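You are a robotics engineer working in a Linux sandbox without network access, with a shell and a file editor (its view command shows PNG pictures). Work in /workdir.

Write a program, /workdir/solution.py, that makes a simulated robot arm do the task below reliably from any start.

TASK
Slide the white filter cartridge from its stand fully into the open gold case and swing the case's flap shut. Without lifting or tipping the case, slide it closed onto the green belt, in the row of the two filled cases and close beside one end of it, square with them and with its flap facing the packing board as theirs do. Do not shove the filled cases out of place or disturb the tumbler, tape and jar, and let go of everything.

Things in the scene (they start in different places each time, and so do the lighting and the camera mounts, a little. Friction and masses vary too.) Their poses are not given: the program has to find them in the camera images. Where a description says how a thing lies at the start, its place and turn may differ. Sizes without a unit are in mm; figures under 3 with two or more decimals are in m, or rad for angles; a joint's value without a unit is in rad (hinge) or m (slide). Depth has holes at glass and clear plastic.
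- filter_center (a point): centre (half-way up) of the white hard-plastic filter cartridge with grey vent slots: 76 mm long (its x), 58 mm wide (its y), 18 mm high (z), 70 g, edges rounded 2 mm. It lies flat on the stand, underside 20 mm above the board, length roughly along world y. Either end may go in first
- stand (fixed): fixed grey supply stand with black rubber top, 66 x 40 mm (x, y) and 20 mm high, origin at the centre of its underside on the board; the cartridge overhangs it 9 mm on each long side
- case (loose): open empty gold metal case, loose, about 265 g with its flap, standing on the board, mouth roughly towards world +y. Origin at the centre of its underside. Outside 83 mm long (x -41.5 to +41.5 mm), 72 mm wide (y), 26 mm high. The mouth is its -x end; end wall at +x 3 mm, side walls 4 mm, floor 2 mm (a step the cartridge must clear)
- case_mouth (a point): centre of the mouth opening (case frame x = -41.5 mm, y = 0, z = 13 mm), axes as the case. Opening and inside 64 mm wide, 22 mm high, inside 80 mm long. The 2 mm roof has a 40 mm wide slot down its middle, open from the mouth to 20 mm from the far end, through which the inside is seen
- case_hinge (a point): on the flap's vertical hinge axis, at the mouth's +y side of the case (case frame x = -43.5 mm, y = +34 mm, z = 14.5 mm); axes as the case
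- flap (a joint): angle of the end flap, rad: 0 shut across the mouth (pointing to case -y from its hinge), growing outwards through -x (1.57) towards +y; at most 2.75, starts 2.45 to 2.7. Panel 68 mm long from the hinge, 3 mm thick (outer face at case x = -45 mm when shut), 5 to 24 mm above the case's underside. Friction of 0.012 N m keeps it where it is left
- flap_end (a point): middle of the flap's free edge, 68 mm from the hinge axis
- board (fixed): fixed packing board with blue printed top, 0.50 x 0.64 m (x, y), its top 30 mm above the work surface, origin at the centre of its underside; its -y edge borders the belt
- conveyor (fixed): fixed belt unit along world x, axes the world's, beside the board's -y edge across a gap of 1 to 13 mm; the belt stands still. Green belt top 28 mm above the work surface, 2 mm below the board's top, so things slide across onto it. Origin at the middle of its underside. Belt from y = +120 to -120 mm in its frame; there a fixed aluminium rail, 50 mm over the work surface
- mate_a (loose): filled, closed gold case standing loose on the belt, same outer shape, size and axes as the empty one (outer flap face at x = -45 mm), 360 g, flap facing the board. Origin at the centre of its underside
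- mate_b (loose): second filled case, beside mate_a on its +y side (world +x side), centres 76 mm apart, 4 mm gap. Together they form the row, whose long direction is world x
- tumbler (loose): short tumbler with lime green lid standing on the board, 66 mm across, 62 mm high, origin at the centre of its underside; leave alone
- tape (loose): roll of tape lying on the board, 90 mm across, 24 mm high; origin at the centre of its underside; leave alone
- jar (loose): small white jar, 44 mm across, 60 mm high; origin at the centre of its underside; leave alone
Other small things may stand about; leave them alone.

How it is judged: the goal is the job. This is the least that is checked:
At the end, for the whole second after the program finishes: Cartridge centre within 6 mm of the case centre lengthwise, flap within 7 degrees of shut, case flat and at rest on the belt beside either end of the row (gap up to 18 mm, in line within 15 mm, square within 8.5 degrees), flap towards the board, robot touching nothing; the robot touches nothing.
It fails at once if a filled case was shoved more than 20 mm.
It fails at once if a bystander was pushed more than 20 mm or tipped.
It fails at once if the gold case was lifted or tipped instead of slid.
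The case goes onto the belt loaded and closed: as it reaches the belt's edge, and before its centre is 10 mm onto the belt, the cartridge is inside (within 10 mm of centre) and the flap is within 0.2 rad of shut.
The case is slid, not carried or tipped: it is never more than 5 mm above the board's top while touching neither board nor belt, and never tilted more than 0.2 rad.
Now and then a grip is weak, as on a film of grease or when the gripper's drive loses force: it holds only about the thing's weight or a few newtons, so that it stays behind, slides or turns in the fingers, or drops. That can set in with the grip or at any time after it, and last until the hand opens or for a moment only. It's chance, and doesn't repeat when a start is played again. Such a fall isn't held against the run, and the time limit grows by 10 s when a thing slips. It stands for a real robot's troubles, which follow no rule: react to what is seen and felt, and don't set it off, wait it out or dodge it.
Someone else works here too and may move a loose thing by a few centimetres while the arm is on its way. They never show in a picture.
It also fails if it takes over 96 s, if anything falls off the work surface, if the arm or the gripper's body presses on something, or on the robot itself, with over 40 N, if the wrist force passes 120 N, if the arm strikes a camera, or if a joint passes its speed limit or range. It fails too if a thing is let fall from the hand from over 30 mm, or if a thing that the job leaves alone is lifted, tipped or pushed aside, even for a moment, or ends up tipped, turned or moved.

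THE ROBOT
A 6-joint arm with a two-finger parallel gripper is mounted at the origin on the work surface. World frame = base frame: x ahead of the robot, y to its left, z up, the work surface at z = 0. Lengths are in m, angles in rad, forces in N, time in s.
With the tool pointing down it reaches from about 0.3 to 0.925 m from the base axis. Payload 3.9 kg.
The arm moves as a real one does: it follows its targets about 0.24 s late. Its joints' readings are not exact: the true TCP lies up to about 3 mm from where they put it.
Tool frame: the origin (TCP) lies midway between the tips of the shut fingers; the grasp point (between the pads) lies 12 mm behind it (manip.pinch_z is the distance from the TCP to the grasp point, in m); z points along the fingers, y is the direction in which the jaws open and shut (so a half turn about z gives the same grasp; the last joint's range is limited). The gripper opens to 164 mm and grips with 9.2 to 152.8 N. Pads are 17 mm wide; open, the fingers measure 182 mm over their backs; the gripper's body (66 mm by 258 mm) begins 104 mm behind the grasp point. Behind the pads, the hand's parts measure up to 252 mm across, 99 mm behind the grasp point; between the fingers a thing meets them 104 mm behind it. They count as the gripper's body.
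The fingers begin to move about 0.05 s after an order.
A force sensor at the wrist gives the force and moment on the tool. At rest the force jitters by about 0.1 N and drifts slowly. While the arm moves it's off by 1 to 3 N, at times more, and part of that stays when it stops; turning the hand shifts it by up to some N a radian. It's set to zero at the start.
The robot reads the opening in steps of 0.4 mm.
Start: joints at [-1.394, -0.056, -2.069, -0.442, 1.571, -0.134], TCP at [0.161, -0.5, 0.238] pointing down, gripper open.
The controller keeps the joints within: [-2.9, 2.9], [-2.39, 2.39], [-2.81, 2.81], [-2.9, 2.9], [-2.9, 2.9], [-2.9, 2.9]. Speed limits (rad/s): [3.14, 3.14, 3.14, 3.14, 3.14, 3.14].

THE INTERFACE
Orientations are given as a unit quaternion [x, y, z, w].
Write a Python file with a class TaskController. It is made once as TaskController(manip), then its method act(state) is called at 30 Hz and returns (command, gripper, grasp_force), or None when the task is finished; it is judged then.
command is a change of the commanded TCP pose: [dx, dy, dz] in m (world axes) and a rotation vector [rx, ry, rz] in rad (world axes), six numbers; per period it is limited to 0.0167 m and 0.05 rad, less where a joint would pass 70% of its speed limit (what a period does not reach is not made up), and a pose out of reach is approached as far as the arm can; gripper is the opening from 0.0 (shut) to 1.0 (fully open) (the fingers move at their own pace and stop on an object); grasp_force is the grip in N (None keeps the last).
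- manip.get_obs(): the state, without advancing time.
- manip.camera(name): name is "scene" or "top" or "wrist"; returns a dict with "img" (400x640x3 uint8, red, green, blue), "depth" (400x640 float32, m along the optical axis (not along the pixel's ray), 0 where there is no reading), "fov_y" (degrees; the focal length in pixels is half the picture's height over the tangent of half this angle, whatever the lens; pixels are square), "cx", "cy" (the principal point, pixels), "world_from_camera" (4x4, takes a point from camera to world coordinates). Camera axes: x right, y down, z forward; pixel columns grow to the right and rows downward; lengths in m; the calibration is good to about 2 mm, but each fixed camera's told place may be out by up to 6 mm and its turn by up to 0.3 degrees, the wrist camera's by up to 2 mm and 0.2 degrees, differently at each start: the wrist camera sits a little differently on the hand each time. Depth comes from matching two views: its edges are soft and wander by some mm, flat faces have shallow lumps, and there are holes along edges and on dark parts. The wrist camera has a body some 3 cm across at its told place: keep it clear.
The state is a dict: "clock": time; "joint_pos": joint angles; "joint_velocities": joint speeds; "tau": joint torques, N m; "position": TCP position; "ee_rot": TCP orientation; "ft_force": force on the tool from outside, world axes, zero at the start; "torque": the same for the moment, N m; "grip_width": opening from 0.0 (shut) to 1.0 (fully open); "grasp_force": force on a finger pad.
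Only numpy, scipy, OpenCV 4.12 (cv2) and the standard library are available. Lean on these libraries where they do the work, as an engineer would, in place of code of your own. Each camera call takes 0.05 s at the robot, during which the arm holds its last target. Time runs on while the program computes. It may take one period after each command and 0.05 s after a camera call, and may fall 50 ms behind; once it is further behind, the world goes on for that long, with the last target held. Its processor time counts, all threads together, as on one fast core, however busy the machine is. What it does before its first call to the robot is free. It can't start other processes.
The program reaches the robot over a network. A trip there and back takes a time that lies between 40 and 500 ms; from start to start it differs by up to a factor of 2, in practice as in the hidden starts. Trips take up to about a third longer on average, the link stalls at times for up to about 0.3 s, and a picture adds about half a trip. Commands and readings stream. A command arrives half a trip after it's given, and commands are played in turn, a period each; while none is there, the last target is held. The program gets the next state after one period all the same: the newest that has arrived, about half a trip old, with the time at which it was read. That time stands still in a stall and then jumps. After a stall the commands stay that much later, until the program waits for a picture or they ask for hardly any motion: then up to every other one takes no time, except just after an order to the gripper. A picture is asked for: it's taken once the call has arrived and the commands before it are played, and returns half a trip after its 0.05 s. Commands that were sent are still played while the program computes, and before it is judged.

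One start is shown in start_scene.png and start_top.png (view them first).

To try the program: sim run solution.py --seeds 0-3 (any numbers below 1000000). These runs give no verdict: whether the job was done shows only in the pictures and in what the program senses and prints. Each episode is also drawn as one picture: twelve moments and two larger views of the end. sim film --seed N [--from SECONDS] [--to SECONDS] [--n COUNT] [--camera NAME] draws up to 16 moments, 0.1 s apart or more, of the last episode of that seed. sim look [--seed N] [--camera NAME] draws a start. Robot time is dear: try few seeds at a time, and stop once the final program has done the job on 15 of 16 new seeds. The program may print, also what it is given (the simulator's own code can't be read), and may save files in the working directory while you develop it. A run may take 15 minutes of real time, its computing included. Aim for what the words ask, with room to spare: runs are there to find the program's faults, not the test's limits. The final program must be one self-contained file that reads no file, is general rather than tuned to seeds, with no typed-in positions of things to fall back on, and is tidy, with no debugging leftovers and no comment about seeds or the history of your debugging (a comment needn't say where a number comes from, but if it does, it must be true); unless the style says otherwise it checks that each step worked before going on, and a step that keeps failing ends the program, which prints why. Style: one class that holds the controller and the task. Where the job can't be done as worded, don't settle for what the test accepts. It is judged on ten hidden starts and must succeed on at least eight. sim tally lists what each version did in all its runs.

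View /workdir/start_scene.png

View /workdir/start_top.png

```bash
cd /workdir; ls -la; sim --help; sim run --help; sim film --help; sim look --help; nproc; python3 -V
```

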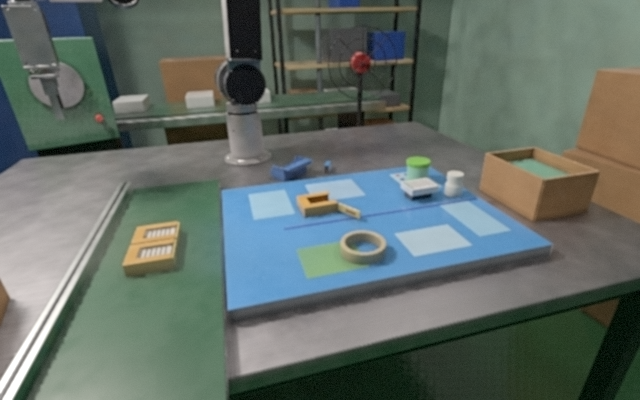

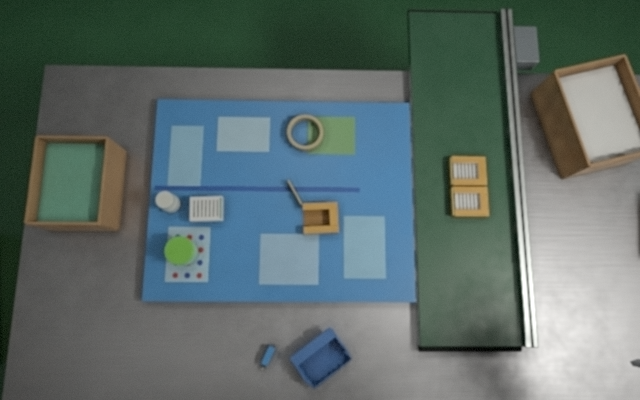

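```text
total 644
drwxr-xr-x  3 agent agent   4096 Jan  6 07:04 .
drwxr-xr-x 23 root  root    4096 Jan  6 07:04 ..
drwxr-xr-x  2 agent agent   4096 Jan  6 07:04 pics
-rw-r--r--  1 agent agent 334683 Jan  1  1970 start_scene.png
-rw-r--r--  1 agent agent 307780 Jan  1  1970 start_top.png
usage: sim [-h] {run,look,film,tally} ...

positional arguments:
  {run,look,film,tally}

options:
  -h, --help            show this help message and exit
usage: sim run [-h] [--seeds SEEDS] [--film] program

positional arguments:
  program

options:
  -h, --help     show this help message and exit
  --seeds SEEDS
  --film
usage: sim film [-h] [--seed SEED] [--from START] [--to STOP] [--n N]
                [--camera CAMERA]

options:
  -h, --help       show this help message and exit
  --seed SEED
  --from START
  --to STOP
  --n N
  --camera CAMERA
usage: sim look [-h] [--seed SEED] [--camera CAMERA]

options:
  -h, --help       show this help message and exit
  --seed SEED
  --camera CAMERA
4
Python 3.13.15
```

```bash
cd /workdir; for s in 1 2 3 4 5 6; do sim look --seed $s --camera top; done; sim look --seed 1 --camera wrist; ls pics; sim tally; python3 -c "import matplotlib; print(matplotlib.__version__)"; pip list 2>/dev/null
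```

```text
picture: /workdir/pics/look_1.png
picture: /workdir/pics/look_2.png
picture: /workdir/pics/look_3.png
picture: /workdir/pics/look_4.png
picture: /workdir/pics/look_5.png
picture: /workdir/pics/look_6.png
picture: /workdir/pics/look_7.png
look_1.png
look_2.png
look_3.png
look_4.png
look_5.png
look_6.png
look_7.png
no runs yet
Traceback (most recent call last):
  File "<string>", line 1, in <module>
    import matplotlib; print(matplotlib.__version__)
    ^^^^^^^^^^^^^^^^^
ModuleNotFoundError: No module named 'matplotlib'
```

```bash
cd /workdir; python3 -c "
import cv2,numpy as np
ims=[cv2.imread(f'pics/look_{i}.png') for i in range(1,7)]
print(ims[0].shape)
cv2.imwrite('m.png',np.vstack([np.hstack(ims[i:i+2]) for i in (0,2,4)]))"
```

View /workdir/m.png

View /workdir/pics/look_7.png

```text
(400, 640, 3)
```

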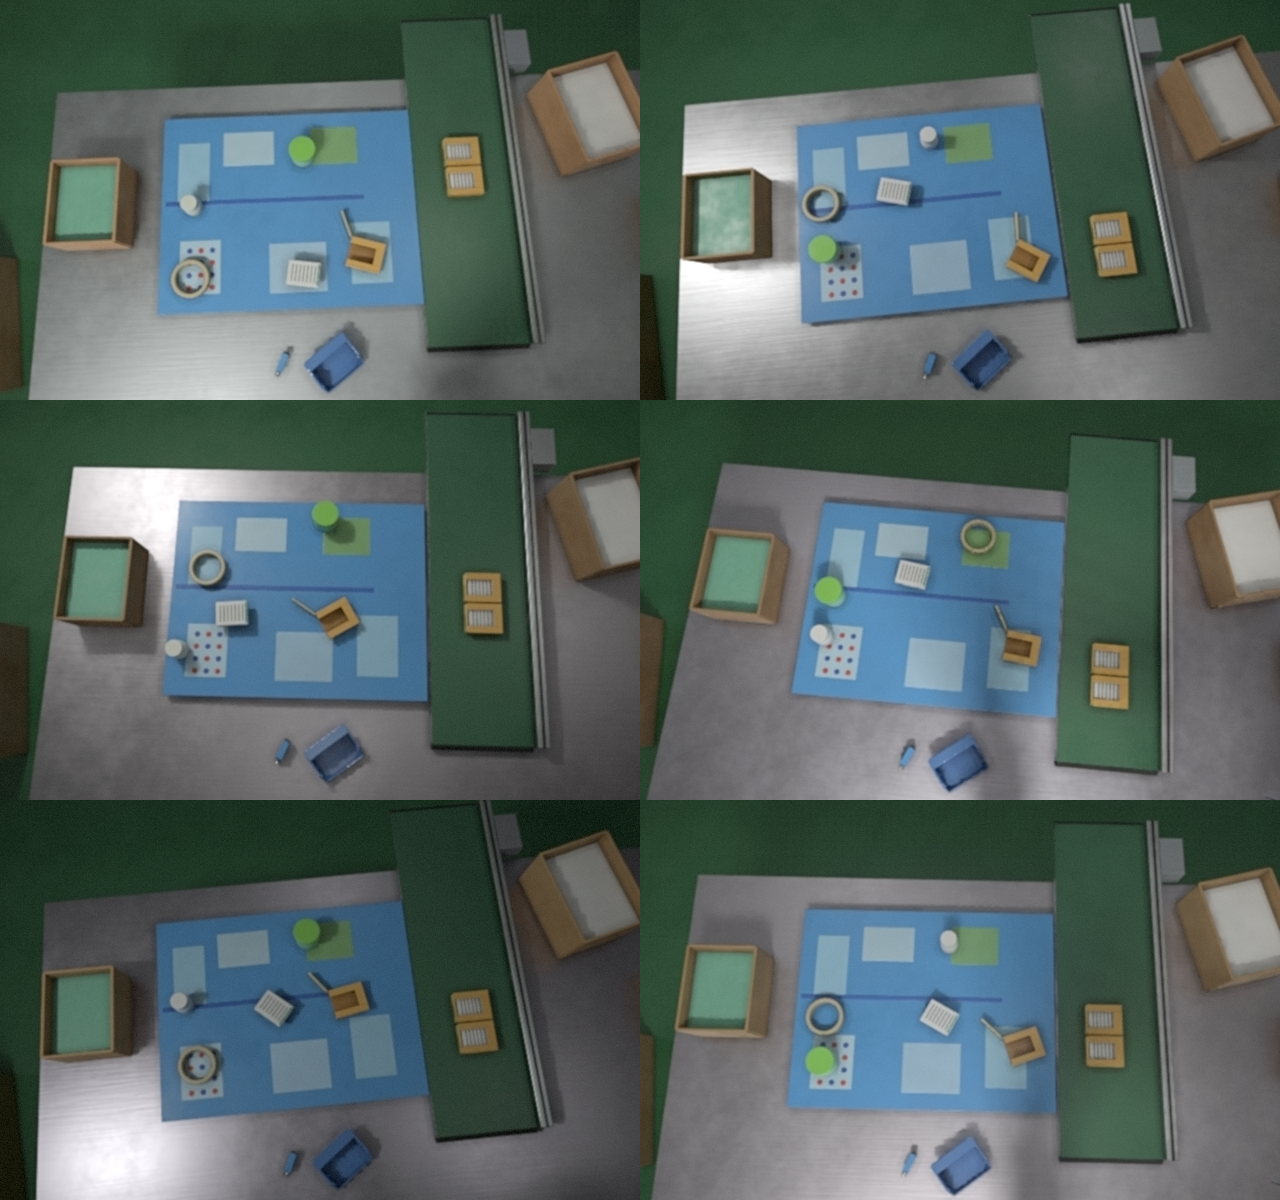

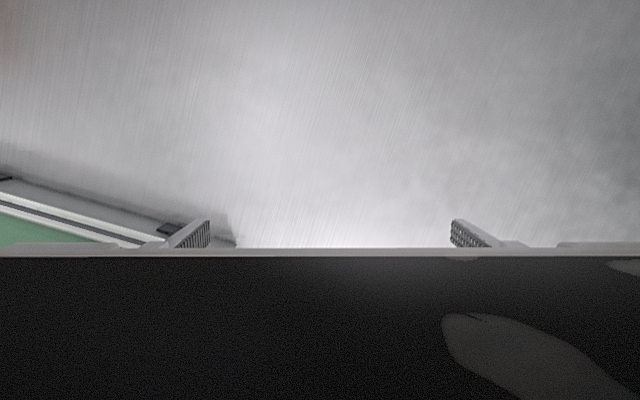

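```bash
cd /workdir; mkdir -p dev data; cat > dev/dump.py <<'E'
import numpy as np, pickle, time, os
class TaskController:
    def __init__(s, manip):
        s.m=manip
    def act(s, st):
        d={n:s.m.camera(n) for n in ("top","scene","wrist")}
        d['st']=st
        k=len([f for f in os.listdir('/workdir/data') if f.startswith('start')])
        pickle.dump(d,open(f'/workdir/data/start_{time.time_ns()}.pk','wb'))
        np.set_printoptions(precision=4,suppress=True)
        print(st, s.m.pinch_z, [a for a in dir(s.m) if not a.startswith('_')])
        for n in ("top","scene","wrist"): print(n,{k:v for k,v in d[n].items() if k not in('img','depth')})
        return None
E
time sim run dev/dump.py --seeds 1-4; ls data pics
```

```text
seed 1: ran (1.73 s)
  peaks (forces smoothed over 0.04 s; joint_speed as a share of its limit): {'wrist_N': 0.03, 'joint_speed': 0.0}
  printed:
    {'clock': 0.0, 'joint_pos': array([-1.3942, -0.0562, -2.0695, -0.4414,  1.5708, -0.1342]), 'joint_velocities': array([-0.0004, -0.0003, -0.0008,  0.0004,  0.0011,  0.0009]), 'tau': array([  0.0139, -31.0582,  29.5722,  -7.8132,   0.0217,   0.0132]), 'position': array([ 0.1605, -0.4995,  0.238 ]), 'ee_rot': array([ 0.808 , -0.5891, -0.0004, -0.0004]), 'ft_force': array([0., 0., 0.]), 'torque': array([0.0085, 0.0056, 0.0032]), 'grasp_force': 0.0, 'grip_width': 0.9994879921979763} 0.0115 ['MotionError', 'camera', 'get_obs', 'pinch_z']
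    top {'fov_y': 45.441580126377445, 'cx': 325.592475340849, 'cy': 198.42273258785156, 'world_from_camera': array([[-0.0393, -0.9738,  0.2241,  0.3443],
           [-0.9992,  0.0405,  0.0007,  0.1337],
           [-0.0098, -0.2239, -0.9746,  1.2016],
           [ 0.    ,  0.    ,  0.    ,  1.    ]])}
    scene {'fov_y': 57.8653224148896, 'cx': 325.0985177854628, 'cy': 201.9143851886679, 'world_from_camera': array([[ 0.2775,  0.4348, -0.8567,  1.3064],
           [ 0.9607, -0.1173,  0.2516, -0.0652],
           [ 0.0089, -0.8928, -0.4503,  0.4256],
           [ 0.    ,  0.    ,  0.    ,  1.    ]])}
    wrist {'fov_y': 58.9870451777313, 'cx': 319.36674208640045, 'cy': 195.86361538419771, 'world_from_camera': array([[-0.9519, -0.2996, -0.0637,  0.1896],
           [-0.3063,  0.9313,  0.1969, -0.5664],
           [ 0.0004,  0.207 , -0.9783,  0.4715],
           [ 0.    ,  0.    ,  0.    ,  1.    ]])}
seed 2: ran (1.86 s)
  peaks (forces smoothed over 0.04 s; joint_speed as a share of its limit): {'wrist_N': 0.03, 'joint_speed': 0.0}
  printed:
    {'clock': 0.0, 'joint_pos': array([-1.3941, -0.0562, -2.0695, -0.4414,  1.5708, -0.1342]), 'joint_velocities': array([-0.0005, -0.0011,  0.0011,  0.0009,  0.0005, -0.0011]), 'tau': array([  0.0109, -31.0707,  29.5646,  -7.8156,   0.0074,  -0.0101]), 'position': array([ 0.1605, -0.4994,  0.238 ]), 'ee_rot': array([ 0.808 , -0.5891, -0.0004, -0.0004]), 'ft_force': array([0., 0., 0.]), 'torque': array([-0.0001,  0.0012,  0.0009]), 'grasp_force': 0.0, 'grip_width': 0.9994879921979763} 0.0115 ['MotionError', 'camera', 'get_obs', 'pinch_z']
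    top {'fov_y': 45.441580126377445, 'cx': 325.592475340849, 'cy': 198.42273258785156, 'world_from_camera': array([[-0.1003, -0.9704,  0.2196,  0.3557],
           [-0.995 ,  0.0973, -0.0246,  0.1507],
           [ 0.0025, -0.221 , -0.9753,  1.2069],
           [ 0.    ,  0.    ,  0.    ,  1.    ]])}
    scene {'fov_y': 57.8653224148896, 'cx': 325.0985177854628, 'cy': 201.9143851886679, 'world_from_camera': array([[ 0.2262,  0.4611, -0.858 ,  1.323 ],
           [ 0.9739, -0.1256,  0.1893, -0.0376],
           [-0.0205, -0.8784, -0.4774,  0.4498],
           [ 0.    ,  0.    ,  0.    ,  1.    ]])}
    wrist {'fov_y': 58.9870451777313, 'cx': 319.36674208640045, 'cy': 195.86361538419771, 'world_from_camera': array([[-0.9519, -0.2996, -0.0637,  0.1896],
           [-0.3063,  0.9313,  0.1969, -0.5664],
           [ 0.0004,  0.207 , -0.9783,  0.4715],
           [ 0.    ,  0.    ,  0.    ,  1.    ]])}
seed 3: ran (1.79 s)
  peaks (forces smoothed over 0.04 s; joint_speed as a share of its limit): {'wrist_N': 0.03, 'joint_speed': 0.0}
  printed:
    {'clock': 0.0, 'joint_pos': array([-1.3942, -0.0562, -2.0695, -0.4414,  1.5709, -0.1342]), 'joint_velocities': array([-0.0007,  0.0001,  0.0004,  0.0011, -0.0005, -0.0008]), 'tau': array([ -0.001 , -31.0916,  29.5614,  -7.7997,   0.0141,  -0.002 ]), 'position': array([ 0.1605, -0.4994,  0.238 ]), 'ee_rot': array([ 0.808 , -0.5891, -0.0004, -0.0004]), 'ft_force': array([0., 0., 0.]), 'torque': array([-0.0067,  0.001 ,  0.0051]), 'grasp_force': 0.0, 'grip_width': 0.9994879921979763} 0.0115 ['MotionError', 'camera', 'get_obs', 'pinch_z']
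    top {'fov_y': 45.441580126377445, 'cx': 325.592475340849, 'cy': 198.42273258785156, 'world_from_camera': array([[ 0.023 , -0.9815,  0.1899,  0.3688],
           [-0.9997, -0.0215,  0.0102,  0.1339],
           [-0.0059, -0.1901, -0.9818,  1.2078],
           [ 0.    ,  0.    ,  0.    ,  1.    ]])}
    scene {'fov_y': 57.8653224148896, 'cx': 325.0985177854628, 'cy': 201.9143851886679, 'world_from_camera': array([[ 0.2414,  0.4638, -0.8524,  1.3222],
           [ 0.9704, -0.1212,  0.2089, -0.0531],
           [-0.0065, -0.8776, -0.4793,  0.4511],
           [ 0.    ,  0.    ,  0.    ,  1.    ]])}
    wrist {'fov_y': 58.9870451777313, 'cx': 319.36674208640045, 'cy': 195.86361538419771, 'world_from_camera': array([[-0.9519, -0.2996, -0.0637,  0.1896],
           [-0.3063,  0.9313,  0.1969, -0.5664],
           [ 0.0004,  0.207 , -0.9783,  0.4715],
           [ 0.    ,  0.    ,  0.    ,  1.    ]])}
seed 4: ran (1.82 s)
  peaks (forces smoothed over 0.04 s; joint_speed as a share of its limit): {'wrist_N': 0.03, 'joint_speed': 0.0}
  printed:
    {'clock': 0.0, 'joint_pos': array([-1.3942, -0.0562, -2.0695, -0.4413,  1.5708, -0.1342]), 'joint_velocities': array([-0.0003, -0.0002, -0.    , -0.0001, -0.0008,  0.0001]), 'tau': array([  0.0084, -31.0817,  29.5614,  -7.81  ,  -0.0052,  -0.0077]), 'position': array([ 0.1605, -0.4994,  0.238 ]), 'ee_rot': array([ 0.808 , -0.5891, -0.0004, -0.0004]), 'ft_force': array([0., 0., 0.]), 'torque': array([ 0.0012, -0.0022,  0.0104]), 'grasp_force': 0.0, 'grip_width': 0.9994879921979763} 0.0115 ['MotionError', 'camera', 'get_obs', 'pinch_z']
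    top {'fov_y': 45.441580126377445, 'cx': 325.592475340849, 'cy': 198.42273258785156, 'world_from_camera': array([[ 0.0846, -0.9708,  0.2246,  0.3454],
           [-0.9964, -0.0833,  0.0152,  0.1206],
           [ 0.0039, -0.2251, -0.9743,  1.205 ],
           [ 0.    ,  0.    ,  0.    ,  1.    ]])}
    scene {'fov_y': 57.8653224148896, 'cx': 325.0985177854628, 'cy': 201.9143851886679, 'world_from_camera': array([[ 0.2404,  0.4374, -0.8665,  1.3198],
           [ 0.9706, -0.1169,  0.2103, -0.028 ],
           [-0.0093, -0.8916, -0.4526,  0.4507],
           [ 0.    ,  0.    ,  0.    ,  1.    ]])}
    wrist {'fov_y': 58.9870451777313, 'cx': 319.36674208640045, 'cy': 195.86361538419771, 'world_from_camera': array([[-0.9519, -0.2996, -0.0637,  0.1896],
           [-0.3063,  0.9313,  0.1969, -0.5664],
           [ 0.0004,  0.207 , -0.9783,  0.4715],
           [ 0.    ,  0.    ,  0.    ,  1.    ]])}
4 run
data:
start_1799219149832684067.pk
start_1799219149874388399.pk
start_1799219149893692158.pk
start_1799219149939110245.pk

pics:
look_1.png
look_2.png
look_3.png
look_4.png
look_5.png
look_6.png
look_7.png

real	0m2.545s
user	0m0.027s
sys	0m0.000s
```

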